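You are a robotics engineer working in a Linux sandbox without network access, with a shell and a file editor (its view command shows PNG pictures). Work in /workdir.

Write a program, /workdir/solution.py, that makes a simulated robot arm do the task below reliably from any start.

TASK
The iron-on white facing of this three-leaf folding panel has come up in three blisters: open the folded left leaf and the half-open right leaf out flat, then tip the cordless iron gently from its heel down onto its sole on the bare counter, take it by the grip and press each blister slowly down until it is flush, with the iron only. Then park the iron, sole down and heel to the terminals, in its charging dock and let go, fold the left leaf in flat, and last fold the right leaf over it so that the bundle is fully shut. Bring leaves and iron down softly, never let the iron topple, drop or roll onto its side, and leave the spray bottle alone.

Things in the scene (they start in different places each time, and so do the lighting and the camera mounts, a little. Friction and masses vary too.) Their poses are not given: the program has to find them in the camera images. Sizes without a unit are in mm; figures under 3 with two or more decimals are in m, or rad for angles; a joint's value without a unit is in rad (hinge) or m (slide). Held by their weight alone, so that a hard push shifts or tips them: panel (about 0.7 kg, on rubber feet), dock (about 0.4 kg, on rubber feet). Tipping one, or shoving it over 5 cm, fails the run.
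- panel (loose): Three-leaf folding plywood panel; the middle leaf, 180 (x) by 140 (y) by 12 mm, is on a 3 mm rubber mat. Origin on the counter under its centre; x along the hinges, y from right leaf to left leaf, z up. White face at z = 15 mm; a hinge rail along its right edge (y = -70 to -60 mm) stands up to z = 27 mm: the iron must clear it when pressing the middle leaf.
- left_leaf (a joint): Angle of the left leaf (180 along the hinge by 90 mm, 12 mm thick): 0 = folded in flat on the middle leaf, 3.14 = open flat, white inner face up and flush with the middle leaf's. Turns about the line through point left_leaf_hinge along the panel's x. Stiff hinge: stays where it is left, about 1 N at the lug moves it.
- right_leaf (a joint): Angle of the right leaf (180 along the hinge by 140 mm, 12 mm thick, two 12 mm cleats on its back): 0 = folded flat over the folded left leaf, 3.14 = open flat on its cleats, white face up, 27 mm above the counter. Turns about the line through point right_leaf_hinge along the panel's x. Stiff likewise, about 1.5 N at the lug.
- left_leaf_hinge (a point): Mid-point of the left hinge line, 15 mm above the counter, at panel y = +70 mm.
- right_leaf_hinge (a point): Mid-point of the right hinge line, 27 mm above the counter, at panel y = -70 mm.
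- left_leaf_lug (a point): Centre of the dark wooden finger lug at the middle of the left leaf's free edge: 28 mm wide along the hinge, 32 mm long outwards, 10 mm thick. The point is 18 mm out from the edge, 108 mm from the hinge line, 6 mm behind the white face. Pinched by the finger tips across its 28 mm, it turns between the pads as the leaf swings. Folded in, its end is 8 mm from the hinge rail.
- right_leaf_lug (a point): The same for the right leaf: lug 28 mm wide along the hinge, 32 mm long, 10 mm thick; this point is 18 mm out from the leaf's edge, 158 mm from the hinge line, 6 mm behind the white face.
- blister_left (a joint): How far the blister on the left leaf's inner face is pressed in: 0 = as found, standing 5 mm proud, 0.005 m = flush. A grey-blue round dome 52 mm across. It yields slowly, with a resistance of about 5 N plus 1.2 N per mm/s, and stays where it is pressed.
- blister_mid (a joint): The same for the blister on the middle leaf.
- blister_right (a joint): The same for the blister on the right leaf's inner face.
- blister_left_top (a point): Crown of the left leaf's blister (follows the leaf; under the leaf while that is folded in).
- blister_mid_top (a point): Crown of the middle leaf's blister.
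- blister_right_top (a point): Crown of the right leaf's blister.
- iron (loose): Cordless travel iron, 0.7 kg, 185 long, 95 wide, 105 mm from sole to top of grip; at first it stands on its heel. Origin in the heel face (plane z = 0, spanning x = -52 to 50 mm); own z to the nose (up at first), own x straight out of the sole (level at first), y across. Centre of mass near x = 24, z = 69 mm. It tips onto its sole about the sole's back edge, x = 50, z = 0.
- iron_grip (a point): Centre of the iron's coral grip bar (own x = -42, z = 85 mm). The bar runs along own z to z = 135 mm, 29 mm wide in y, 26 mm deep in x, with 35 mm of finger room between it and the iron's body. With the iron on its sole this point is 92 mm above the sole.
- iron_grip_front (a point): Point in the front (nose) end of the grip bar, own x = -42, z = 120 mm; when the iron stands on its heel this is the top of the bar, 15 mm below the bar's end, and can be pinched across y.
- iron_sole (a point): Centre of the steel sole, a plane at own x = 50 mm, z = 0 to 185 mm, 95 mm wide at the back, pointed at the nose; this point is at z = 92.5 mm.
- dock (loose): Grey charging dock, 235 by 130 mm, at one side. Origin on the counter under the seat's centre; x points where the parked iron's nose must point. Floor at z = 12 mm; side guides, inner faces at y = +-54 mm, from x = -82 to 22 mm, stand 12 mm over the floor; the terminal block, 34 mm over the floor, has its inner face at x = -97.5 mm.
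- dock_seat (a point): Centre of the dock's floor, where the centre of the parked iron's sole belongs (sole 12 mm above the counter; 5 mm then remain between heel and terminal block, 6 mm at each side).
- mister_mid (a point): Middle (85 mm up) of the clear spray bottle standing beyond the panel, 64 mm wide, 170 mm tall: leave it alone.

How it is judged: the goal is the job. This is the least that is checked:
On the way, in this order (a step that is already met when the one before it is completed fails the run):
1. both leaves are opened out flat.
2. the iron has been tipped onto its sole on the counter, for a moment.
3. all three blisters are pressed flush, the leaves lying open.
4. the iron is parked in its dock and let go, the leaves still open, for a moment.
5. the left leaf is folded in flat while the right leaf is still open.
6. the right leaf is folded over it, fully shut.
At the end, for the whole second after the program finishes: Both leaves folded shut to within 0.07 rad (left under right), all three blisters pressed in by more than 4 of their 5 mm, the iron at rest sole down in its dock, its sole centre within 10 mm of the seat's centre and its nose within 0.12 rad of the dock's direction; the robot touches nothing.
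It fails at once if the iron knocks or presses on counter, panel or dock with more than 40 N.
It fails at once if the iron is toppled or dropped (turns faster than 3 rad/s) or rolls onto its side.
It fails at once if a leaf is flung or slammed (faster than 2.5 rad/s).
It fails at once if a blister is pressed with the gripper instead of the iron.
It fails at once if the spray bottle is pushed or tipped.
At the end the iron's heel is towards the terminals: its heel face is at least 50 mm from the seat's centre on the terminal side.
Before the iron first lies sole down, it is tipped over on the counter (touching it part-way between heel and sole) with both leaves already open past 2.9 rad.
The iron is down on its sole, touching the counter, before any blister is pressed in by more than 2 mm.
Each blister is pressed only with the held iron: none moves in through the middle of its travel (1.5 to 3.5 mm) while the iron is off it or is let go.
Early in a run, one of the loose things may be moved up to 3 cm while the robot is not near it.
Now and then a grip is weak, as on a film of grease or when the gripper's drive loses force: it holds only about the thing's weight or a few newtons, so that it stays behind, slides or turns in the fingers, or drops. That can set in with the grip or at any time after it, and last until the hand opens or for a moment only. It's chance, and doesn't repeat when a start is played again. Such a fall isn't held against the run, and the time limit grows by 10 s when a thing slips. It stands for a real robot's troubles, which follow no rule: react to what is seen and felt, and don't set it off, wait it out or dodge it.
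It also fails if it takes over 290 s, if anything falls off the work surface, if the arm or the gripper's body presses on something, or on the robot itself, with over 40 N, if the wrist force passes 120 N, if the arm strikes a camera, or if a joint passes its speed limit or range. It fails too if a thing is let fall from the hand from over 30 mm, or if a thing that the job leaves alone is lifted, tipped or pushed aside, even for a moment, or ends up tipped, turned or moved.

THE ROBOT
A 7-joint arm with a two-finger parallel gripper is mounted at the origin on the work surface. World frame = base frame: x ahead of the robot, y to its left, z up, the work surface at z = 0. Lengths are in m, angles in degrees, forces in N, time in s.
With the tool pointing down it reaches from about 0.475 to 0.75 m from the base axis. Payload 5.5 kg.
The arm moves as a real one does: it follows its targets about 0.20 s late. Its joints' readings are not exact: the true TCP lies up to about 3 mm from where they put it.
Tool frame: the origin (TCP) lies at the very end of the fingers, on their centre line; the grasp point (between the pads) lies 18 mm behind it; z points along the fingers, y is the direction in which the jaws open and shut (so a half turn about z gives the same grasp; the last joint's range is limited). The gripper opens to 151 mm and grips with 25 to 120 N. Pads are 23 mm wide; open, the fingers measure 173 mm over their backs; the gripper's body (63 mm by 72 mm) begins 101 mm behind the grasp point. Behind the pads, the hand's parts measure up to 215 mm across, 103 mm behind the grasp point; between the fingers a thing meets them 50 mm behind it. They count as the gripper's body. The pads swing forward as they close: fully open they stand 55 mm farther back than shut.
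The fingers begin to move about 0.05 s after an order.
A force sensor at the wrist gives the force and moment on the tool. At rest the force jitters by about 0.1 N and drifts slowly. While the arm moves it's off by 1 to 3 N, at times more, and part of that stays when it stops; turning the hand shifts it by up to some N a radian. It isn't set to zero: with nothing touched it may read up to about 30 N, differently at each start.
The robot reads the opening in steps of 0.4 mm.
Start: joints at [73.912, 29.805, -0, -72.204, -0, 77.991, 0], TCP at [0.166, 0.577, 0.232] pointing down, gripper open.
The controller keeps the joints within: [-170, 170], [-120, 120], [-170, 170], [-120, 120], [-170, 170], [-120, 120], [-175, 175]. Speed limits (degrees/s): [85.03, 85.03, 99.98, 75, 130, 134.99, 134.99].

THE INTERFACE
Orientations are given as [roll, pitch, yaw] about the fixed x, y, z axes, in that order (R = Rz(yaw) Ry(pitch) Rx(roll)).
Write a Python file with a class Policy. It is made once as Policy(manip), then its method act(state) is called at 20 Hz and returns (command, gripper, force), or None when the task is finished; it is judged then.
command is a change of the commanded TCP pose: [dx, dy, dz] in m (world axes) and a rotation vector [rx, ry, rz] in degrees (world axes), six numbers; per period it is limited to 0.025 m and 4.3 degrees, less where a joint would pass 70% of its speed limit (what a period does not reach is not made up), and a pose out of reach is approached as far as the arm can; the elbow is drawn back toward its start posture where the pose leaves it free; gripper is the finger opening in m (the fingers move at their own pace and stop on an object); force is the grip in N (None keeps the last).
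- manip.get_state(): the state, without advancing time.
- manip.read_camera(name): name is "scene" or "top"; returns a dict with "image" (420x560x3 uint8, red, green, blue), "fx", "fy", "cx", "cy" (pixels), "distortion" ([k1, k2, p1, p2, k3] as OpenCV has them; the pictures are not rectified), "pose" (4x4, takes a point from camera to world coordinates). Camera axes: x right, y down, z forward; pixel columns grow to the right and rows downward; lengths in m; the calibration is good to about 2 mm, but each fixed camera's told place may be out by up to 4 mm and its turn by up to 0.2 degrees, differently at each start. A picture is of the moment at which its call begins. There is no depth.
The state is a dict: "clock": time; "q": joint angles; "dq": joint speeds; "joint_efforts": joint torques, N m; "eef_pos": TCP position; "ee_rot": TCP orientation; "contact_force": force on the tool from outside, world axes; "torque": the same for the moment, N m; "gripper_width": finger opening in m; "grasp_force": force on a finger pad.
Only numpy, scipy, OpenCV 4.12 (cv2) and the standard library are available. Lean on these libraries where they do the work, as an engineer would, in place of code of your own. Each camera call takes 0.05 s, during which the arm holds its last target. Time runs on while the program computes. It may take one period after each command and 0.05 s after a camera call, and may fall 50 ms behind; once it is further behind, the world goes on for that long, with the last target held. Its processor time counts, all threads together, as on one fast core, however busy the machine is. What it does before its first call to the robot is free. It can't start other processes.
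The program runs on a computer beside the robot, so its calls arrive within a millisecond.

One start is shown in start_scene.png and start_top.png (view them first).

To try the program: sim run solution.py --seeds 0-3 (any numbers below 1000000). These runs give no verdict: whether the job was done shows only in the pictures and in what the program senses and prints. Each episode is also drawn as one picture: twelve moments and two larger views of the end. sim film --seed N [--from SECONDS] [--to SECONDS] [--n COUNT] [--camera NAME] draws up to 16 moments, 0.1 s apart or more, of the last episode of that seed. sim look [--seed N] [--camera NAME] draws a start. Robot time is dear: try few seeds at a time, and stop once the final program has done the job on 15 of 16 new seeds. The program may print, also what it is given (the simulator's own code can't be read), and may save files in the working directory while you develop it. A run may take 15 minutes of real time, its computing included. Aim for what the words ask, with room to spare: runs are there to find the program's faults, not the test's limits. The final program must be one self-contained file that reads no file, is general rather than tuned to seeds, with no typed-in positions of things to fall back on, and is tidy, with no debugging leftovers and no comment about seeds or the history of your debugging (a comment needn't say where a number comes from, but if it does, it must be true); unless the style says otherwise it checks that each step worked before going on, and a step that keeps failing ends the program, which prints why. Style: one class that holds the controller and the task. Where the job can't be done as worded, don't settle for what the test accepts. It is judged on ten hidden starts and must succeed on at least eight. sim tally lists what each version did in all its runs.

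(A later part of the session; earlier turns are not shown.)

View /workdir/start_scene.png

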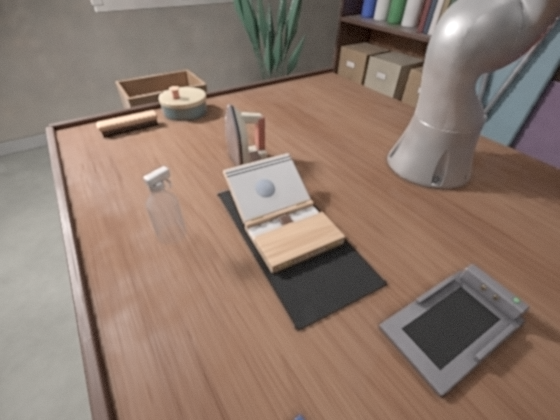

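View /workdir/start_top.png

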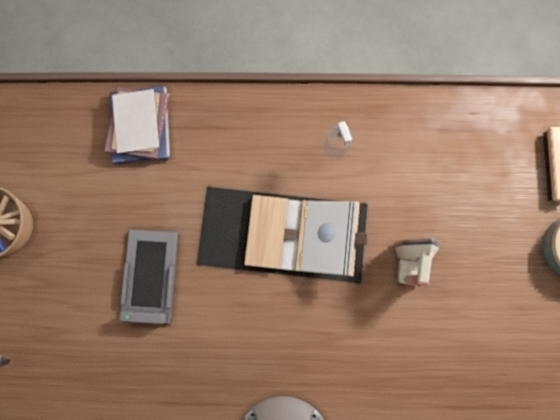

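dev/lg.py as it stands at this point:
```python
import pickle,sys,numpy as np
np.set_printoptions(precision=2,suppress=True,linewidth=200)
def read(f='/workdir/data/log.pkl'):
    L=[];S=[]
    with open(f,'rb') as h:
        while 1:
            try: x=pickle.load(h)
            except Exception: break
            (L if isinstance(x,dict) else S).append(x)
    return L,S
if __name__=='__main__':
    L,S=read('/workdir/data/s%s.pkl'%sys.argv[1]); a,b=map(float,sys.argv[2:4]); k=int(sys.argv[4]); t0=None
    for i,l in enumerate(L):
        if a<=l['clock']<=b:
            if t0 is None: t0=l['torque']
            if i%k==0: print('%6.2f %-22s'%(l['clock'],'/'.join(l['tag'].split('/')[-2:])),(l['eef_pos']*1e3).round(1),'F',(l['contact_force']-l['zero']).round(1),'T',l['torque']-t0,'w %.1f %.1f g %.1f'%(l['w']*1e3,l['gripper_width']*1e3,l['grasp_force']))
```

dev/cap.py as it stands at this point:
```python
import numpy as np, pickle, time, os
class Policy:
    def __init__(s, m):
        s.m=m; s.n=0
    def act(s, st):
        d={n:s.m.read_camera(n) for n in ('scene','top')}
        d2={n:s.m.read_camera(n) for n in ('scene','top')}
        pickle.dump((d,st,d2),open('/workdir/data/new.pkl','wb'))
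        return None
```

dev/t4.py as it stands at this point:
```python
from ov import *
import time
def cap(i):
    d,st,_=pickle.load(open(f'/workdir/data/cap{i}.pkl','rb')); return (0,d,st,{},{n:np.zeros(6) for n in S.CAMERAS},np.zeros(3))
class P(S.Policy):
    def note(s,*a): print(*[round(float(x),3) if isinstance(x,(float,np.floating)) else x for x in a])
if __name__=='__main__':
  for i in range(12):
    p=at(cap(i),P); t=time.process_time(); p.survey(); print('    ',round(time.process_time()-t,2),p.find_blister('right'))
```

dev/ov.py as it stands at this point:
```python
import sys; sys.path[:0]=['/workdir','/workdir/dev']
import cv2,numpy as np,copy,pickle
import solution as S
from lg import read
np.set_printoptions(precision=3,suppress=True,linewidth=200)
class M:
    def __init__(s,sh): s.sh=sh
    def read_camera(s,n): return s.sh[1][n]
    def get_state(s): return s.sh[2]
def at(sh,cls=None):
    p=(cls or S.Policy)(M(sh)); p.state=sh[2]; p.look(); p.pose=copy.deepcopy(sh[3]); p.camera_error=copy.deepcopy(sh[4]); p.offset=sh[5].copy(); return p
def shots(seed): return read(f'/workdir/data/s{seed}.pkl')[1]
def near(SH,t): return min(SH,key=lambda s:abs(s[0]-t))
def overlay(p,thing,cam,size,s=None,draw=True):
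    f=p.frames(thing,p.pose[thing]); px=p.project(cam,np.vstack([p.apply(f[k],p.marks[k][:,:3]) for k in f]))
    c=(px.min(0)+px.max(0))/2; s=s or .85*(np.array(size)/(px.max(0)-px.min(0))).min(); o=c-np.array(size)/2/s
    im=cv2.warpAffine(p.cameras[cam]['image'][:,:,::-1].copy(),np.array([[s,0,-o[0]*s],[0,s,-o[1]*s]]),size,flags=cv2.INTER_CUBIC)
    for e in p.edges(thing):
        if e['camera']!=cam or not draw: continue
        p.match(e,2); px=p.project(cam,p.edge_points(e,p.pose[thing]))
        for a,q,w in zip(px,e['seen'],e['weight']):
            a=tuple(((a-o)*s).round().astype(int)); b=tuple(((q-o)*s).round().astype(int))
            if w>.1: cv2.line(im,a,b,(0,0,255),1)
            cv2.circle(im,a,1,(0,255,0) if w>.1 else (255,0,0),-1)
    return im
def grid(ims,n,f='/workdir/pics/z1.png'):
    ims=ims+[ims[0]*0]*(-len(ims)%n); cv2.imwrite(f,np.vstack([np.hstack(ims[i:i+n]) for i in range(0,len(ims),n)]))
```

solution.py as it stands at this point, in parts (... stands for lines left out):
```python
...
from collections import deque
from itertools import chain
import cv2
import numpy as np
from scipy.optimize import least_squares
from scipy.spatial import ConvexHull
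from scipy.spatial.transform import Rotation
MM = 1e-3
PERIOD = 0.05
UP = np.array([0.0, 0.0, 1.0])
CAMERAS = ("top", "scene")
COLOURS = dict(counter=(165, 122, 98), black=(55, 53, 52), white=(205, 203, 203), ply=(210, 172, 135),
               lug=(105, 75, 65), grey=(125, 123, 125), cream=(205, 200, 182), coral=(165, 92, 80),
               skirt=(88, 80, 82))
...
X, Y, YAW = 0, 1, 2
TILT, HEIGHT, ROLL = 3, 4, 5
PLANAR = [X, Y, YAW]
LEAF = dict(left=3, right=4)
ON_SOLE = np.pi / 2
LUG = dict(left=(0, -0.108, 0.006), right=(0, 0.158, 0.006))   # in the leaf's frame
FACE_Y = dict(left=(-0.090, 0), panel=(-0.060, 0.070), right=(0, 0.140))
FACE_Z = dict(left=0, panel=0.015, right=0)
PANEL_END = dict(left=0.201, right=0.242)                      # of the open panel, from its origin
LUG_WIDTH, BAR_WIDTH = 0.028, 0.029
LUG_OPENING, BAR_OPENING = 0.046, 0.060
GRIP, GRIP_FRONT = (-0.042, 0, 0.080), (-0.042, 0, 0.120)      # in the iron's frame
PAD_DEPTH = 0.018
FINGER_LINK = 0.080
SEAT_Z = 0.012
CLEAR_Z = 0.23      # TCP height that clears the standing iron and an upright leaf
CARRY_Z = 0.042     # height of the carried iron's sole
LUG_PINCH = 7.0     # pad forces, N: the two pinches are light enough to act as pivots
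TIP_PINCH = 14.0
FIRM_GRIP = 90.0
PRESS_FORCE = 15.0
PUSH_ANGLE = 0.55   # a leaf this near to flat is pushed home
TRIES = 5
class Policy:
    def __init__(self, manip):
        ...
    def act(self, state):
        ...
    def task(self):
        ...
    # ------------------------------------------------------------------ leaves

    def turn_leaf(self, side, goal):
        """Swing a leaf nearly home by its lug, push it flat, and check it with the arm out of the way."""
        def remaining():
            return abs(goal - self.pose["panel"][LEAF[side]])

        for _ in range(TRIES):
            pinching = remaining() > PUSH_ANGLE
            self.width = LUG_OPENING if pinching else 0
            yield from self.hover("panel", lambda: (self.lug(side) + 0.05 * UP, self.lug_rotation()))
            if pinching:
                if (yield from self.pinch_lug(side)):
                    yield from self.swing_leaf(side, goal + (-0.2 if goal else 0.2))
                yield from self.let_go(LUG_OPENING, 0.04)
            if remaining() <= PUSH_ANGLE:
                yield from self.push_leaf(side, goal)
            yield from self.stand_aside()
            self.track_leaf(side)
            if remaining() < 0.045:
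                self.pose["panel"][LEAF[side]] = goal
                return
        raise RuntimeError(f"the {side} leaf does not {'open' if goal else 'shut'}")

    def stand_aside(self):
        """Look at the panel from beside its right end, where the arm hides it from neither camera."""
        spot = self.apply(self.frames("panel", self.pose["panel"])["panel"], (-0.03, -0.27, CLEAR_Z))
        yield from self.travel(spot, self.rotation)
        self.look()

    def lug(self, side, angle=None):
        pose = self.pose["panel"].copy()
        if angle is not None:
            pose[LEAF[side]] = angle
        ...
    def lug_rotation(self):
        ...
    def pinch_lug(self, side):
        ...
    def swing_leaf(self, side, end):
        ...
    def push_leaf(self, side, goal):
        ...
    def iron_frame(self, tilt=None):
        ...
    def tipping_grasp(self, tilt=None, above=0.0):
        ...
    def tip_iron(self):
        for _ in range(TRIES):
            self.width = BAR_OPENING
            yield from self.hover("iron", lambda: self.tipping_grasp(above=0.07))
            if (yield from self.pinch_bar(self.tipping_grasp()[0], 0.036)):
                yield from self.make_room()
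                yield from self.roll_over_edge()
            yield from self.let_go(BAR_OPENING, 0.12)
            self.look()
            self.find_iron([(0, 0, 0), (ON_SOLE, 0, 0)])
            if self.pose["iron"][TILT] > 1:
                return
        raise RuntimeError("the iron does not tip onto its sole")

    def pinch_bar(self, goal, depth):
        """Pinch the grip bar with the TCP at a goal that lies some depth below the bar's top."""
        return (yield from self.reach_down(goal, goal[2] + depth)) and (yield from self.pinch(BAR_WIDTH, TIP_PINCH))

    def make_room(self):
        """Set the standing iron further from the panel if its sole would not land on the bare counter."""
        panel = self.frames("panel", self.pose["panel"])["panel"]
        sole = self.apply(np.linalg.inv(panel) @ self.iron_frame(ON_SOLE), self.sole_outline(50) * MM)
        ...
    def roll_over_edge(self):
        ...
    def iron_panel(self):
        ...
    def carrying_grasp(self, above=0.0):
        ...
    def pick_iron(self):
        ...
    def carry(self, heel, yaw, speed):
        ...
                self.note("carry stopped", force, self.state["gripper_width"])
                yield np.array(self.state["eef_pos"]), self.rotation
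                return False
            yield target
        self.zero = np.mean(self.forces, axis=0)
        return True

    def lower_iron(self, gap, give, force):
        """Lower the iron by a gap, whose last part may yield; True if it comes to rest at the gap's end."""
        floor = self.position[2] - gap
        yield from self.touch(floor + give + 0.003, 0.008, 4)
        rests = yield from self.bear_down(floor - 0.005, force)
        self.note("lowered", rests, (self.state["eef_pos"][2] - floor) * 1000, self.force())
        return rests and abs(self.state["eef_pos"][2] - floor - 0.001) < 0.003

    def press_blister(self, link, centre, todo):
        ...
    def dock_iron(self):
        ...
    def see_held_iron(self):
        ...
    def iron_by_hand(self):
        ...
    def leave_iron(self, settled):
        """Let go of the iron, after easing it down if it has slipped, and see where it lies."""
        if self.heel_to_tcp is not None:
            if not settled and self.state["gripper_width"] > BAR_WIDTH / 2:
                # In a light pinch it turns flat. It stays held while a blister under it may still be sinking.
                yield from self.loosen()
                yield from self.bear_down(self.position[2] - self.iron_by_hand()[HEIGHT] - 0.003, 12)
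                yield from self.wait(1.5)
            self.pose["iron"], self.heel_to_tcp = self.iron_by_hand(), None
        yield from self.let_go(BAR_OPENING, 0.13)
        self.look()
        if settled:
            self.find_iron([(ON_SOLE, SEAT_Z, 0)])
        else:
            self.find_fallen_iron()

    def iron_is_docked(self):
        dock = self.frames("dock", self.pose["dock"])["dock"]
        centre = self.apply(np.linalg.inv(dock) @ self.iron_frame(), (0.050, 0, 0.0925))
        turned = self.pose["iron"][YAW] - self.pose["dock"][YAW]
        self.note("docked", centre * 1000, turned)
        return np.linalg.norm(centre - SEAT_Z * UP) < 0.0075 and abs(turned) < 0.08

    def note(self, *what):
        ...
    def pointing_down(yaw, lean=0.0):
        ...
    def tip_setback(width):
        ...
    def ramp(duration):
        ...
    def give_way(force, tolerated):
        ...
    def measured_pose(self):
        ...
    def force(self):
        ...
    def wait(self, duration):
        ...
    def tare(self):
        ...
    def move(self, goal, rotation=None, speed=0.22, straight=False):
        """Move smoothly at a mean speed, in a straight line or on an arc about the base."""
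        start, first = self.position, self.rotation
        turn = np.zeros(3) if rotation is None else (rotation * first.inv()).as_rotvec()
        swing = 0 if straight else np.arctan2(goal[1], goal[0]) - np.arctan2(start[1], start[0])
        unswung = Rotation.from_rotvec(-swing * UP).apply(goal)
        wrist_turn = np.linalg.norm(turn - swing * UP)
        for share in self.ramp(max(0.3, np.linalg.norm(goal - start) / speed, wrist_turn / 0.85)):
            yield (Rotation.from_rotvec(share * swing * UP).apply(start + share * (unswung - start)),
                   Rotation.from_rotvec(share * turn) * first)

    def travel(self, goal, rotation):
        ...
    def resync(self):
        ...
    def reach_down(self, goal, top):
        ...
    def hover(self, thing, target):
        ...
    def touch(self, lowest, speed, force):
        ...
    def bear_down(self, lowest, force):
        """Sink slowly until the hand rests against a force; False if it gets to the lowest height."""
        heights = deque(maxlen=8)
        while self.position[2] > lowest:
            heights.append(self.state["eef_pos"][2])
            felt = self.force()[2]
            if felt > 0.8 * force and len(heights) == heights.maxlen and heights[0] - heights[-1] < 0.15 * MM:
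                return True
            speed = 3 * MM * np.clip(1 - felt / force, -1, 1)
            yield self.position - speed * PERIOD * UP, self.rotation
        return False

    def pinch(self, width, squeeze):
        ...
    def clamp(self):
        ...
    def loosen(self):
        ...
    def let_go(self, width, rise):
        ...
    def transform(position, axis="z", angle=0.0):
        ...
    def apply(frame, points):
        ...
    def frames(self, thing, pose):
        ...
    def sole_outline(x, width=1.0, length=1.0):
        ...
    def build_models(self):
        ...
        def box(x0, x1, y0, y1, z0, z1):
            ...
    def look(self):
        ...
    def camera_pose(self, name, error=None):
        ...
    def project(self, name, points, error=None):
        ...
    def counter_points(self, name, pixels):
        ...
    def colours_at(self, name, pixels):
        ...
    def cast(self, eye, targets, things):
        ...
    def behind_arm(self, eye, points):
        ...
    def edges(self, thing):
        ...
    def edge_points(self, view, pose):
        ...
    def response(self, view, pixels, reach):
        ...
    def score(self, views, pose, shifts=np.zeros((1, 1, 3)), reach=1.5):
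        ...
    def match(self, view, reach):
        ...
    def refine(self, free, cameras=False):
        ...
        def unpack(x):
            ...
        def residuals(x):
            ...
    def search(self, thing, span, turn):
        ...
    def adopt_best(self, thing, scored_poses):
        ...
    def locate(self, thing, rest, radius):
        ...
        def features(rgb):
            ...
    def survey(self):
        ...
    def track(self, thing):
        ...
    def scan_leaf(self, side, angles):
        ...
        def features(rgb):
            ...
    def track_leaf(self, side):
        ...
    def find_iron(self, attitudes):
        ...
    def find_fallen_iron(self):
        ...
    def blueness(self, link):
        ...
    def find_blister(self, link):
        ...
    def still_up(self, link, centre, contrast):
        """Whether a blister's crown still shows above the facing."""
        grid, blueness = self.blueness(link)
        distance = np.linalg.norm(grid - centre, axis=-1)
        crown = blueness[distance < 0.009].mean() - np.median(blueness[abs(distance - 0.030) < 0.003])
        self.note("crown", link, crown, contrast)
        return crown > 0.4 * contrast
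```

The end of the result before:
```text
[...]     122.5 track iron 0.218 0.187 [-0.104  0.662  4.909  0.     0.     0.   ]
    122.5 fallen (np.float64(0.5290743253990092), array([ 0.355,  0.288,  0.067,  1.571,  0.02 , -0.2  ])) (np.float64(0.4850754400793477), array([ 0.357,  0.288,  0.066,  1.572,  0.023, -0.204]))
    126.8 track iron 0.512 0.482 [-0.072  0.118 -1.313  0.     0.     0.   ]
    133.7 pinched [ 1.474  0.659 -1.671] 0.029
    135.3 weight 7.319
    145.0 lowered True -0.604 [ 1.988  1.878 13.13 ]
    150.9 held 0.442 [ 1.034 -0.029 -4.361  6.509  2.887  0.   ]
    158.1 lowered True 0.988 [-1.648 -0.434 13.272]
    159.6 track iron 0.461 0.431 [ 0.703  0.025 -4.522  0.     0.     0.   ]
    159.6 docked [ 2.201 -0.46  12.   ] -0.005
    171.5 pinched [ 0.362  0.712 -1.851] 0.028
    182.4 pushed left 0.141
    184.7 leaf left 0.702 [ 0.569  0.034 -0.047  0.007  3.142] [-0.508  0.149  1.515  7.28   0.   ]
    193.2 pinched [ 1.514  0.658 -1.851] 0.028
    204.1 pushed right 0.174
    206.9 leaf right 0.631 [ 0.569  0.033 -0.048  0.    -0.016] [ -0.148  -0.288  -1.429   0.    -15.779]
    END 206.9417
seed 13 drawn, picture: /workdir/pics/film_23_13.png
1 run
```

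```bash
cd /workdir; python3 dev/lg.py 12 133.6 138.5 2 | cut -c1-150; echo; python3 dev/lg.py 13 65.5 72.5 6; grep crown data/out_13.txt; python3 dev/lg.py 12 49 53 4; python3 dev/lg.py 12 82.5 85 2;  sim film --seed 12 --from 132 --to 165 --n 12
```

```text
133.62 dock_iron/carry        [492.3 222.3 111.7] F [-0.  -0.6  0.2] T [0. 0. 0.] w 0.0 26.2 g 91.1
133.72 dock_iron/carry        [486.  235.9 111.7] F [ 0.1 -0.3  0.7] T [ 0.02  0.01 -0.01] w 0.0 26.2 g 91.1
133.82 dock_iron/carry        [479.7 249.6 111.7] F [-0.8  0.5 -0.1] T [ 0.04  0.   -0.01] w 0.0 26.2 g 91.1
133.92 dock_iron/carry        [473.5 263.  111.7] F [ 0.6 -0.8  0.6] T [ 0.06  0.01 -0.02] w 0.0 26.2 g 91.1
134.02 dock_iron/carry        [467.6 275.7 111.7] F [-0.1  0.3 -0.1] T [ 0.06  0.03 -0.01] w 0.0 26.2 g 91.1
134.12 dock_iron/carry        [462.1 287.6 111.7] F [-0.6 -0.3  0.2] T [ 0.07  0.03 -0.02] w 0.0 26.2 g 91.1
134.22 dock_iron/carry        [457.2 298.1 111.7] F [0.1 0.5 0.2] T [ 0.1   0.03 -0.02] w 0.0 26.2 g 91.1
134.32 carry/wait             [453.2 307.3 111.9] F [11.9 21.9  0.1] T [ 2.41 -1.38  0.  ] w 0.0 32.0 g 0.7
134.42 carry/wait             [452.3 309.  111.8] F [-0.4  2.2  5.9] T [ 0.63  0.11 -0.05] w 0.0 32.0 g 0.9
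134.52 carry/wait             [454.4 306.7 112.6] F [-2.5  8.3 31.1] T [ 2.75  1.33 -0.17] w 0.0 23.0 g 92.5
134.62 carry/wait             [455.1 305.4 112.8] F [-2.5  9.1 31.3] T [ 2.81  1.25 -0.18] w 0.0 23.0 g 92.5
134.72 carry/wait             [455.4 304.8 112.8] F [-2.5  9.8 31.9] T [ 2.93  1.28 -0.18] w 0.0 23.0 g 92.6
134.82 loosen/wait            [455.5 304.5 112.8] F [-2.7  9.7 32.4] T [ 2.98  1.28 -0.18] w 27.4 23.0 g 92.6
134.92 loosen/wait            [455.3 303.9 112.4] F [-0.8  4.5 17.4] T [ 1.49  0.35 -0.09] w 28.2 27.3 g 36.3
135.02 loosen/wait            [455.4 303.7 112.3] F [-0.5  5.8 17.1] T [ 1.9   0.26 -0.08] w 28.9 28.4 g 22.7
135.12 loosen/wait            [455.3 303.6 112.2] F [-0.4  5.6 15.5] T [ 1.84  0.25 -0.07] w 29.2 29.1 g 14.3
135.22 loosen/wait            [455.3 303.6 112.1] F [-0.5  5.4 15.1] T [ 1.83  0.24 -0.06] w 29.2 29.1 g 11.6
135.32 leave_iron/bear_down   [455.3 303.6 112.2] F [-0.5  5.3 14.9] T [ 1.81  0.26 -0.06] w 29.1 29.1 g 11.5
135.42 leave_iron/bear_down   [455.3 303.6 112.2] F [-0.6  5.5 14.9] T [ 1.81  0.25 -0.07] w 29.1 29.1 g 11.4
135.52 leave_iron/bear_down   [455.3 303.6 112.2] F [-0.5  5.3 14.6] T [ 1.77  0.26 -0.06] w 29.1 29.1 g 11.4
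135.62 leave_iron/bear_down   [455.3 303.6 112.2] F [-0.7  5.2 13.9] T [ 1.71  0.27 -0.07] w 29.0 29.1 g 11.3
135.72 leave_iron/wait        [455.3 303.5 112.2] F [-0.8  4.8 13.4] T [ 1.66  0.3  -0.07] w 29.0 29.1 g 11.2
135.82 leave_iron/wait        [455.2 303.5 112.3] F [-0.6  4.8 13.1] T [ 1.63  0.3  -0.08] w 28.9 29.1 g 11.1
135.92 leave_iron/wait        [455.2 303.5 112.3] F [-0.7  4.9 12.9] T [ 1.61  0.31 -0.08] w 28.9 29.1 g 11.1
136.02 leave_iron/wait        [455.2 303.5 112.3] F [-0.6  4.8 12.8] T [ 1.61  0.31 -0.06] w 28.8 29.1 g 11.4
136.12 leave_iron/wait        [455.2 303.5 112.3] F [-0.6  4.8 13. ] T [ 1.61  0.31 -0.07] w 28.8 29.1 g 11.7
136.22 leave_iron/wait        [455.2 303.5 112.3] F [-0.6  4.8 13. ] T [ 1.61  0.31 -0.07] w 28.8 29.1 g 11.9
136.32 leave_iron/wait        [455.2 303.5 112.3] F [-0.6  4.9 12.9] T [ 1.62  0.31 -0.07] w 28.8 29.1 g 12.0
136.42 leave_iron/wait        [455.2 303.5 112.3] F [-0.7  4.8 13. ] T [ 1.62  0.31 -0.07] w 28.8 29.1 g 12.0
136.52 leave_iron/wait        [455.3 303.5 112.3] F [-0.6  4.8 12.9] T [ 1.62  0.31 -0.07] w 28.8 29.1 g 12.0
136.62 leave_iron/wait        [455.2 303.5 112.3] F [-0.6  4.7 13. ] T [ 1.62  0.3  -0.07] w 28.8 29.1 g 12.0
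136.72 leave_iron/wait        [455.2 303.5 112.3] F [-0.8  4.8 12.9] T [ 1.62  0.3  -0.07] w 28.8 29.1 g 12.0
136.82 leave_iron/wait        [455.2 303.5 112.3] F [-0.6  4.8 12.9] T [ 1.61  0.3  -0.07] w 28.8 29.1 g 12.0
136.92 leave_iron/wait        [455.2 303.5 112.3] F [-0.6  4.7 13. ] T [ 1.62  0.31 -0.08] w 28.8 29.1 g 12.0
137.02 leave_iron/wait        [455.3 303.5 112.3] F [-0.7  4.8 13. ] T [ 1.63  0.3  -0.08] w 28.8 29.1 g 12.0
137.12 leave_iron/wait        [455.2 303.5 112.3] F [-0.6  4.8 13. ] T [ 1.62  0.3  -0.06] w 28.8 29.1 g 12.0
137.22 let_go/wait            [455.2 303.5 112.3] F [-0.6  4.8 13.1] T [ 1.62  0.29 -0.07] w 60.0 29.1 g 12.0
137.32 let_go/wait            [455. 303. 112.] F [0.  0.9 5.4] T [ 0.36  0.03 -0.04] w 60.0 43.4 g 0.7
137.42 let_go/wait            [455.  302.9 112. ] F [0.  0.  6.5] T [ 0.02  0.06 -0.03] w 60.0 58.9 g 0.0
137.52 let_go/wait            [455.  302.8 112. ] F [0.1 0.1 6.5] T [ 0.03  0.06 -0.02] w 60.0 60.0 g 0.0
137.62 let_go/move            [455.  302.8 111.9] F [0.2 0.  6.4] T [ 0.02  0.06 -0.03] w 60.0 60.0 g 0.0
137.72 let_go/move            [454.9 302.8 112.5] F [-0.2  0.1  6. ] T [ 0.04  0.07 -0.02] w 60.0 60.0 g 0.0
137.82 let_go/move            [454.9 302.8 116.2] F [1.  0.  5.3] T [ 0.02  0.07 -0.03] w 60.0 60.0 g 0.0
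137.92 let_go/move            [454.9 302.8 125.2] F [0.4 0.4 5.2] T [ 0.02  0.06 -0.03] w 60.0 60.0 g 0.0
138.02 let_go/move            [455.1 302.9 139.5] F [0.1 0.6 6.1] T [ 0.03  0.06 -0.02] w 60.0 60.0 g 0.0
138.12 let_go/move            [455.3 303.  158.1] F [-0.3  0.7  6.5] T [ 0.01  0.07 -0.04] w 60.0 60.0 g 0.0
138.22 let_go/move            [455.4 303.1 178.8] F [ 0.7 -0.2  6.4] T [ 0.02  0.07 -0.03] w 60.0 60.0 g 0.0
138.32 let_go/move            [455.5 303.2 199.3] F [ 0.7 -1.2  7.4] T [ 0.02  0.06 -0.03] w 60.0 60.0 g 0.0
138.42 let_go/move            [455.5 303.2 217. ] F [0.9 0.6 7.6] T [ 0.03  0.08 -0.03] w 60.0 60.0 g 0.0

 65.68 lower_iron/bear_down   [554.  -98.3 104.8] F [ 0.1 -0.3  0.2] T [ 0.   -0.01 -0.01] w 0.0 26.2 g 91.2
 65.98 lower_iron/bear_down   [554.  -98.2 103.9] F [ 0.1 -0.1  0.2] T [ 0.01 -0.   -0.  ] w 0.0 26.2 g 91.2
 66.28 lower_iron/bear_down   [554.  -98.2 103. ] F [-0.3 -0.   0. ] T [0.   0.13 0.  ] w 0.0 28.7 g 4.9
 66.58 lower_iron/bear_down   [554.1 -98.3 102.2] F [0.4 0.  3. ] T [-0.04  0.03 -0.  ] w 0.0 28.7 g 5.1
 66.88 lower_iron/bear_down   [554.4 -98.3 101.8] F [ 0.6  0.4 10.4] T [ 0.07 -0.04 -0.01] w 0.0 28.7 g 5.9
 67.18 lower_iron/bear_down   [554.6 -98.3 101.6] F [ 1.7  0.4 11.1] T [ 0.1  -0.39 -0.01] w 0.0 28.7 g 6.0
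 67.48 lower_iron/bear_down   [554.7 -98.3 101.4] F [ 2.2  0.3 11.6] T [ 0.06 -0.48 -0.01] w 0.0 28.7 g 6.0
 67.78 lower_iron/bear_down   [554.7 -98.3 101.1] F [ 2.1  0.2 11.4] T [ 0.01 -0.49 -0.01] w 0.0 28.7 g 6.0
 68.08 lower_iron/bear_down   [554.7 -98.3 100.9] F [ 2.1  0.  11.6] T [-0.01 -0.49 -0.  ] w 0.0 28.7 g 6.0
 68.38 lower_iron/bear_down   [554.7 -98.3 100.7] F [ 2.1 -0.1 11.6] T [-0.03 -0.51 -0.01] w 0.0 28.7 g 6.0
 68.68 lower_iron/bear_down   [554.7 -98.3 100.5] F [ 2.2  0.  11.5] T [-0.03 -0.5   0.01] w 0.0 28.7 g 6.0
 68.98 lower_iron/bear_down   [554.7 -98.4 100.3] F [ 2.2 -0.1 11.8] T [-0.04 -0.51 -0.01] w 0.0 28.7 g 6.0
 69.28 lower_iron/bear_down   [554.8 -98.4 100.1] F [ 2.3 -0.1 11.6] T [-0.06 -0.52  0.  ] w 0.0 28.7 g 6.0
 69.58 lower_iron/bear_down   [554.8 -98.3  99.9] F [ 2.4 -0.4 11.9] T [-0.09 -0.52 -0.01] w 0.0 28.7 g 6.0
 69.88 lower_iron/bear_down   [554.7 -98.4  99.8] F [ 2.2 -0.3 11.8] T [-0.11 -0.52  0.  ] w 0.0 28.7 g 6.0
 70.18 lower_iron/bear_down   [554.7 -98.4  99.6] F [ 2.4 -0.2 12. ] T [-0.07 -0.52 -0.01] w 0.0 28.7 g 6.0
 70.48 lower_iron/bear_down   [554.7 -98.4  99.4] F [ 2.3 -0.2 12.1] T [-0.09 -0.53 -0.  ] w 0.0 28.7 g 6.0
 70.78 lower_iron/bear_down   [554.8 -98.4  99.2] F [ 2.5 -0.1 12. ] T [-0.07 -0.53 -0.  ] w 0.0 28.7 g 6.0
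 71.08 lower_iron/bear_down   [554.8 -98.4  99. ] F [ 2.5 -0.3 12.2] T [-0.07 -0.53  0.01] w 0.0 28.7 g 6.1
 71.38 lower_iron/bear_down   [554.8 -98.3  98.8] F [ 2.4 -0.3 11.9] T [-0.06 -0.54  0.01] w 0.0 28.7 g 6.1
 71.68 lower_iron/bear_down   [554.8 -98.4  98.7] F [ 2.4 -0.2 12.1] T [-0.06 -0.55  0.  ] w 0.0 28.7 g 6.1
 71.98 raise_iron/move        [554.8 -98.4  98.5] F [ 2.5 -0.1 12.3] T [-0.05 -0.56 -0.  ] w 0.0 28.7 g 6.1
 72.28 raise_iron/move        [554.  -98.2 100.5] F [-0.4 -0.1 -0.9] T [ 0.02  0.12 -0.  ] w 0.0 25.8 g 91.2
    104.3 crown right 0.03 0.041
    104.3 crown panel -0.0 0.042
    104.3 crown left 0.009 0.042
    159.6 crown right 0.0 0.041
    159.6 crown panel -0.0 0.042
    159.6 crown left 0.009 0.042
 49.17 tip_iron/roll_over_edge [ 560.8 -324.   128.7] F [ 1.2 -1.2  2.6] T [-0.06 -0.11  0.  ] w 28.6 28.7 g 11.9
 49.38 tip_iron/roll_over_edge [ 571.3 -325.6  126. ] F [ 1.5 -1.1  2.8] T [-0.09 -0.27  0.01] w 28.6 28.7 g 12.0
 49.58 tip_iron/roll_over_edge [ 581.3 -327.3  122.7] F [ 1.1 -1.8  2.2] T [-0.13 -0.34  0.03] w 28.6 28.7 g 12.0
 49.77 tip_iron/roll_over_edge [ 590.4 -328.5  118.6] F [-0.4  0.8  0.4] T [ 0.45 -0.06  0.06] w 32.6 34.1 g 0.0
 49.98 tip_iron/roll_over_edge [ 599.1 -329.8  114.2] F [-0.1 -0.4 -0. ] T [ 0.46 -0.05  0.06] w 32.6 34.1 g 0.0
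 50.17 tip_iron/roll_over_edge [ 607.1 -331.1  109.5] F [-0.   0.   0.1] T [ 0.44 -0.06  0.07] w 32.6 34.1 g 0.0
 50.38 tip_iron/roll_over_edge [ 614.2 -332.2  104.6] F [ 0.6 -0.3 -0.3] T [ 0.45 -0.05  0.06] w 32.6 34.1 g 0.0
 50.58 tip_iron/roll_over_edge [ 620.5 -333.2   99.9] F [0.6 0.2 0.4] T [ 0.45 -0.06  0.06] w 32.2 32.7 g 0.0
 50.77 tip_iron/roll_over_edge [ 625.9 -334.    95.2] F [-0.2 -0.  -0.4] T [ 0.44 -0.07  0.07] w 30.8 31.6 g 0.0
 50.98 tip_iron/roll_over_edge [ 630.6 -334.7   91. ] F [ 0.5 -0.1 -0. ] T [ 0.45 -0.06  0.07] w 29.4 30.2 g 0.0
 51.17 tip_iron/roll_over_edge [ 634.3 -335.5   87.4] F [-2.8  0.   8.4] T [0.42 0.42 0.1 ] w 28.1 28.7 g 4.7
 51.38 tip_iron/roll_over_edge [ 637.7 -336.3   85.6] F [-7.5  1.6 26.2] T [0.74 0.86 0.07] w 28.1 28.4 g 13.5
 51.58 tip_iron/roll_over_edge [ 639.7 -336.5   85.8] F [-2.5 -0.5  4.4] T [0.22 0.44 0.04] w 28.2 28.4 g 10.9
 51.77 tip_iron/roll_over_edge [ 640.9 -336.4   86. ] F [-0.2 -0.1 -4.9] T [0.45 0.21 0.05] w 28.0 28.4 g 11.7
 51.98 let_go/wait            [ 642.  -336.6   85.8] F [-2.6  0.8  5.8] T [0.58 0.45 0.06] w 60.0 28.4 g 13.3
 52.17 let_go/wait            [ 642.3 -336.7   85.9] F [ 0.  -0.  -0.2] T [ 0.45 -0.06  0.07] w 60.0 50.6 g 0.0
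 52.38 let_go/move            [ 642.3 -336.7   86. ] F [ 0.   0.  -0.3] T [ 0.45 -0.06  0.06] w 60.0 60.0 g 0.0
 52.58 let_go/move            [ 642.2 -336.6   88.1] F [ 0.2  0.3 -1.2] T [ 0.45 -0.04  0.05] w 60.0 60.0 g 0.0
 52.77 let_go/move            [ 642.3 -336.6  108.5] F [ 0.5 -0.3 -0.7] T [ 0.45 -0.03  0.05] w 60.0 60.0 g 0.0
 52.98 let_go/move            [ 642.7 -336.9  148.1] F [ 0.1  0.4 -0.4] T [ 0.45 -0.04  0.06] w 60.0 60.0 g 0.0
 82.53 carry_over_panel/carry [ 601.5 -328.   111.6] F [-0.1 -0.6  0.2] T [0. 0. 0.] w 0.0 26.2 g 91.1
 82.62 carry_over_panel/carry [ 600.3 -325.1  111.6] F [ 0.4 -0.9 -0.5] T [-0.02  0.    0.01] w 0.0 26.2 g 91.1
 82.72 carry_over_panel/carry [ 598.5 -320.6  111.6] F [-0.1 -1.1 -0.2] T [-0.  0. -0.] w 0.0 26.2 g 91.1
 82.83 carry_over_panel/carry [ 596.1 -314.5  111.6] F [ 0.6 -1.1  0.1] T [-0.  0. -0.] w 0.0 26.2 g 91.1
 82.92 carry_over_panel/carry [ 593.1 -306.9  111.6] F [ 0.4 -0.7  1. ] T [-0.01  0.   -0.  ] w 0.0 26.2 g 91.1
 83.03 carry_over_panel/carry [ 589.6 -297.9  111.6] F [-0.1 -0.5  1. ] T [-0.01  0.   -0.01] w 0.0 26.2 g 91.1
 83.12 carry_over_panel/carry [ 585.5 -287.5  111.7] F [-0.3 -0.9 -0.9] T [ 0.02 -0.01 -0.  ] w 0.0 26.2 g 91.1
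 83.22 carry/wait             [ 581.2 -276.1  112. ] F [-0.9  1.   6.6] T [ 0.13  0.14 -0.02] w 0.0 35.9 g 0.0
 83.33 carry/wait             [ 579.3 -270.6  112.1] F [-0.4  1.4  6.3] T [ 0.17  0.12 -0.01] w 0.0 35.9 g 0.0
 83.42 carry/wait             [ 579.4 -271.7  112. ] F [-0.   0.2  6.2] T [ 0.07  0.08 -0.02] w 0.0 29.8 g 0.0
 83.53 carry/wait             [ 579.7 -272.4  111.9] F [ 0.  -0.2  6.3] T [ 0.07  0.06 -0.03] w 0.0 13.6 g 0.0
 83.62 carry/wait             [ 579.8 -272.7  111.9] F [-0.1  0.1  6.2] T [ 0.07  0.08 -0.02] w 0.0 0.4 g 0.0
 83.72 let_go/wait            [ 580.  -272.8  111.9] F [-0.1  0.1  6.3] T [ 0.06  0.07 -0.02] w 60.0 0.0 g 0.0
 83.83 let_go/wait            [ 579.9 -272.8  111.9] F [-0.1  0.3  6.2] T [ 0.07  0.07 -0.02] w 60.0 6.5 g 0.0
 83.92 let_go/wait            [ 580.  -272.9  111.9] F [-0.1  0.2  6.2] T [ 0.07  0.09 -0.02] w 60.0 22.3 g 0.0
 84.03 let_go/wait            [ 579.9 -272.9  111.8] F [-0.1  0.2  6.3] T [ 0.07  0.08 -0.03] w 60.0 38.4 g 0.0
 84.12 let_go/move            [ 579.9 -272.9  111.9] F [-0.1  0.1  6.4] T [ 0.06  0.07 -0.02] w 60.0 54.2 g 0.0
 84.22 let_go/move            [ 580.  -272.9  112. ] F [-0.1 -0.1  5.9] T [ 0.07  0.07 -0.02] w 60.0 60.0 g 0.0
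 84.33 let_go/move            [ 579.9 -272.9  113.7] F [0.2 0.3 4.8] T [ 0.08  0.08 -0.03] w 60.0 60.0 g 0.0
 84.42 let_go/move            [ 579.9 -272.9  119.9] F [0.4 0.5 4.3] T [ 0.07  0.08 -0.02] w 60.0 60.0 g 0.0
 84.53 let_go/move            [ 579.9 -272.9  131.6] F [-0.5  0.8  6.2] T [ 0.07  0.08 -0.02] w 60.0 60.0 g 0.0
 84.62 let_go/move            [ 580.1 -273.   148.3] F [-0.2  1.2  6.2] T [ 0.07  0.07 -0.01] w 60.0 60.0 g 0.0
 84.72 let_go/move            [ 580.3 -273.1  168.2] F [0.1 0.6 6.5] T [ 0.07  0.09 -0.04] w 60.0 60.0 g 0.0
 84.83 let_go/move            [ 580.4 -273.2  189.1] F [ 0.3 -0.1  6.3] T [ 0.06  0.08 -0.02] w 60.0 60.0 g 0.0
 84.92 let_go/move            [ 580.5 -273.2  208.6] F [0.2 1.4 8.3] T [ 0.07  0.09 -0.02] w 60.0 60.0 g 0.0
picture: /workdir/pics/part_2_12.png
```

```bash
cd /workdir; python3 - <<'E'
s=open('solution.py').read()
def between(a,b,new):
    global s
    i=s.index(a); j=s.index(b,i); s=s[:i]+new+s[j:]
def rep(a,b):
    global s
    assert s.count(a)==1,(a,s.count(a)); s=s.replace(a,b)
rep('''            if self.state["gripper_width"] < BAR_WIDTH - 0.004:
''','''            if load < -6:   # the sole is down early: stop sinking
                shift[2] += max(self.state["eef_pos"][2] - self.position[2], 0) / 2
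            if self.state["gripper_width"] < BAR_WIDTH - 0.004:
''')
between("        for _ in range(TRIES):\n            for target in self.move","    def lower_iron",'''        for _ in range(TRIES):
            alarm = False
            for target in self.move(goal, rotation, speed, straight=True):
                alarm = self.force()[2] > 5 or np.linalg.norm(self.force()) > 8
                if alarm:
                    yield self.measured_pose()[0], self.rotation
                    break
                yield target
            # In motion the force is not to be trusted, so it is judged at rest.
            yield from self.wait(0.8 if alarm else 0.5)
            if alarm:
                self.position, self.rotation = self.measured_pose()
            if self.state["gripper_width"] < BAR_WIDTH / 2 or self.force()[2] > 4.5 or np.linalg.norm(self.force()) > 6:
                self.note("carry stopped", self.force(), self.state["gripper_width"])
                return False
            self.zero = np.mean(self.forces, axis=0)
            if not alarm:
                return True
            self.note("carry alarm")
        return False

''')
between('''        """Let go of the iron, after''',"            self.pose[\"iron\"], self.heel_to_tcp",'''        """Ease the iron down flat if it is still in the hand, let go, and see where it lies."""
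        if self.heel_to_tcp is not None:
            if self.state["gripper_width"] > BAR_WIDTH / 2:
                lowest = self.position[2] - self.iron_by_hand()[HEIGHT] - 0.003
                yield from self.touch(lowest, 0.006, 3.5)
                yield from self.loosen()
                yield from self.bear_down(lowest, 12)
                # A blister under a slipped iron may still be sinking, which it must do with the iron held.
                yield from self.wait(0 if settled else 1.5)
''')
rep('''False if it gets to the lowest height."""
        heights = deque(maxlen=8)
        while self.position[2] > lowest:
''','''False if it does not, or gets too low."""
        heights = deque(maxlen=8)
        deadline = self.state["clock"] + 10
        while self.position[2] > lowest and self.state["clock"] < deadline:
''')
rep('''        wrist_turn = np.linalg.norm(turn - swing * UP)
        for share in self.ramp(max(0.3, np.linalg.norm(goal - start) / speed, wrist_turn / 0.85)):''','''        # The controller cuts off what is too fast for the joints: the hand's spin and tilt count too.
        duration = max(0.3, np.linalg.norm(goal - start) / speed, abs(turn[2] - swing) / 0.85)
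        for share in self.ramp(duration + np.linalg.norm(turn[:2]) / 0.4):''')
rep("blueness[distance < 0.009]","blueness[distance < 0.012]")
rep("< 0.0075 and abs(turned) < 0.08","< 0.0075 and max(abs(turned), abs(self.pose[\"iron\"][ROLL])) < 0.08")
open('solution.py','w').write(s)
E
for i in $(seq 200 223); do sim run dev/cap.py --seeds $i >/dev/null; mv data/new.pkl data/cap$i.pkl; done
cat > dev/t7.py <<'E'
from t4 import *
class Q(S.Policy):
    def note(s,*a):
        if a[0]=='survey': s.sc=a[1]
ims=[]
for i in range(200,224):
    p=at(cap(i),Q); p.survey(); print(i,round(p.sc,2),p.pose['panel'],p.pose['dock'],p.pose['iron'][:3],p.find_blister('right'))
    im=p.cameras['top']['image'][:,:,::-1].copy(); im=cv2.resize(im,None,fx=1.25,fy=1.25)
    for t in p.pose:
        for e in p.edges(t):
            if e['camera']=='top':
                for q in p.project('top',p.edge_points(e,p.pose[t])): im[int(q[1]*1.25+.6),int(q[0]*1.25+.6)]=(0,255,0)
    for x in (.70,.72): cv2.polylines(im,[np.int32(p.project('top',np.array([[x,-.25,.04],[x,0.02,.04]]))*1.25)],False,(255,0,0))
    ims.append(im[130:430,110:580])
grid(ims,4)
rng=np.random.default_rng(0); errs=[]
for seed in (0,5,6,10,12,13):
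    SH=shots(seed); p=at(SH[1],Q); p.track('panel'); ref=p.pose['panel'].copy()
    for k in range(8):
        a=rng.uniform(0,6.3); p.pose['panel']=ref+np.r_[.03*np.cos(a),.03*np.sin(a),rng.uniform(-.1,.1),0,0]; p.track('panel'); errs.append(abs(p.pose['panel']-ref)[:3]*1000)
print(np.max(errs,0))
for seed in (5,6,10,12,13):
    L,_=read(f'/workdir/data/s{seed}.pkl'); d={}
    for l in L: k='/'.join(l['tag'].split('/')[1:3]); d[k]=max(d.get(k,0),round(float((l['contact_force']-l['zero'])[2]),1))
    print(seed,{k:v for k,v in d.items() if v>14})
E
cd dev; export OMP_NUM_THREADS=1 OPENBLAS_NUM_THREADS=1; python3 t7.py
```

View /workdir/pics/z1.png

```text
200 0.52 [ 0.554  0.025 -0.065  0.     2.784] [ 0.421 -0.342 -0.079] [ 0.491  0.334 -0.039] (array([0.01 , 0.063, 0.   ]), 0.046272654086351395)
201 0.5 [0.579 0.022 0.016 0.    2.693] [ 0.455 -0.315  0.015] [0.498 0.338 0.029] (array([0.011, 0.063, 0.   ]), 0.04740062355995178)
202 0.52 [0.535 0.02  0.037 0.    2.958] [0.433 0.332 0.087] [ 0.478 -0.311  0.139] (array([0.01 , 0.064, 0.   ]), 0.04563349112868309)
203 0.47 [ 0.566  0.016 -0.053  0.     2.872] [ 0.451 -0.318 -0.115] [0.483 0.349 0.001] (array([0.01 , 0.064, 0.   ]), 0.04708308354020119)
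204 0.48 [ 0.548  0.029 -0.055  0.     2.81 ] [ 0.46  -0.326 -0.135] [ 0.471  0.316 -0.081] (array([0.01 , 0.063, 0.   ]), 0.04759620130062103)
205 0.48 [ 0.573  0.012 -0.063  0.     2.841] [ 0.435 -0.314  0.031] [ 0.485  0.314 -0.148] (array([0.01 , 0.064, 0.   ]), 0.04619789123535156)
206 0.5 [ 0.569  0.017 -0.036  0.     2.763] [0.454 0.319 0.136] [ 0.493 -0.311  0.156] (array([0.011, 0.064, 0.   ]), 0.04164306819438934)
207 0.52 [0.527 0.02  0.017 0.    2.65 ] [0.45  0.335 0.026] [ 0.493 -0.318 -0.083] (array([0.011, 0.063, 0.   ]), 0.04661848396062851)
208 0.5 [0.578 0.027 0.007 0.    2.647] [0.459 0.346 0.124] [ 0.48  -0.339  0.18 ] (array([0.011, 0.063, 0.   ]), 0.049023546278476715)
209 0.57 [ 0.529  0.023 -0.099  0.     2.608] [0.425 0.344 0.132] [ 0.474 -0.336  0.077] (array([0.01 , 0.063, 0.   ]), 0.0401909239590168)
210 0.51 [0.559 0.025 0.024 0.    2.992] [0.419 0.336 0.133] [ 0.501 -0.333 -0.01 ] (array([0.01 , 0.063, 0.   ]), 0.044744640588760376)
211 0.45 [0.538 0.016 0.028 0.    2.983] [ 0.421 -0.33  -0.106] [0.48  0.356 0.053] (array([0.01 , 0.064, 0.   ]), 0.04674790799617767)
212 0.48 [0.549 0.014 0.053 0.    2.75 ] [0.427 0.321 0.149] [ 0.478 -0.321  0.058] (array([0.01 , 0.064, 0.   ]), 0.04087752103805542)
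213 0.49 [ 0.553  0.03  -0.02   0.     2.942] [ 0.429 -0.352  0.09 ] [ 0.483  0.342 -0.158] (array([0.01 , 0.064, 0.   ]), 0.040294528007507324)
214 0.48 [0.517 0.018 0.081 0.    2.901] [ 0.44   0.347 -0.084] [ 0.487 -0.338 -0.194] (array([0.01 , 0.065, 0.   ]), 0.0402974858880043)
215 0.53 [0.574 0.008 0.068 0.    2.929] [ 0.455 -0.338 -0.083] [0.491 0.323 0.044] (array([0.01 , 0.063, 0.   ]), 0.04596486687660217)
216 0.5 [0.573 0.026 0.019 0.    2.795] [ 0.445  0.35  -0.014] [ 0.47  -0.354 -0.011] (array([0.01 , 0.063, 0.   ]), 0.047749023884534836)
217 0.49 [0.571 0.032 0.03  0.    2.609] [0.434 0.355 0.066] [ 0.507 -0.346  0.084] (array([0.011, 0.063, 0.   ]), 0.04920867085456848)
218 0.54 [0.579 0.025 0.027 0.    2.693] [ 0.427  0.327 -0.002] [ 0.498 -0.344 -0.15 ] (array([0.011, 0.063, 0.   ]), 0.04808994010090828)
219 0.51 [0.557 0.014 0.097 0.    2.613] [ 0.428  0.348 -0.142] [ 0.497 -0.349 -0.129] (array([0.011, 0.064, 0.   ]), 0.04214764013886452)
220 0.52 [0.575 0.012 0.081 0.    2.824] [ 0.436  0.347 -0.071] [ 0.505 -0.336  0.204] (array([0.01 , 0.064, 0.   ]), 0.04098352789878845)
221 0.49 [0.542 0.011 0.031 0.    2.723] [ 0.424 -0.33   0.122] [ 0.483  0.343 -0.106] (array([0.01 , 0.063, 0.   ]), 0.038993168622255325)
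222 0.51 [0.538 0.028 0.074 0.    2.86 ] [ 0.445 -0.336 -0.124] [0.506 0.318 0.027] (array([0.01 , 0.064, 0.   ]), 0.04039914906024933)
223 0.52 [ 0.572  0.018 -0.041  0.     2.778] [0.449 0.324 0.125] [ 0.482 -0.32   0.059] (array([0.011, 0.063, 0.   ]), 0.04770535230636597)
[0.119 0.262 0.75 ]
5 {'pinch_lug/move': 14.9, 'stand_aside/travel': 15.7, 'pick_iron/clamp': 18.7, 'pick_iron/move': 18.5, 'press/lower_iron': 18.1, 'press/raise_iron': 18.2, 'dock_iron/lower_iron': 28.4}
6 {'pinch_lug/move': 17.4, 'stand_aside/travel': 17.0, 'pick_iron/clamp': 17.6, 'pick_iron/move': 17.5, 'press/lower_iron': 18.5, 'press/raise_iron': 18.7, 'dock_iron/lower_iron': 14.9, 'leave_iron/let_go': 14.2}
10 {'hover/travel': 17.8, 'pinch_lug/reach_down': 17.3, 'stand_aside/travel': 17.0, 'make_room/clamp': 18.7, 'press/lower_iron': 16.4, 'press/raise_iron': 17.1, 'dock_iron/lower_iron': 15.3}
12 {'pinch_lug/move': 19.9, 'stand_aside/travel': 15.4, 'roll_over_edge': 26.2, 'pick_iron/clamp': 14.3, 'press/lower_iron': 18.9, 'press/raise_iron': 19.1, 'dock_iron/carry': 32.2, 'leave_iron/loosen': 32.5, 'leave_iron/bear_down': 15.0}
13 {'pinch_lug/move': 14.9, 'stand_aside/travel': 14.9, 'pick_iron/clamp': 17.3, 'carry_over_panel/carry': 32.3, 'press/raise_iron': 14.3, 'dock_iron/lower_iron': 15.6, 'leave_iron/loosen': 15.0}
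```

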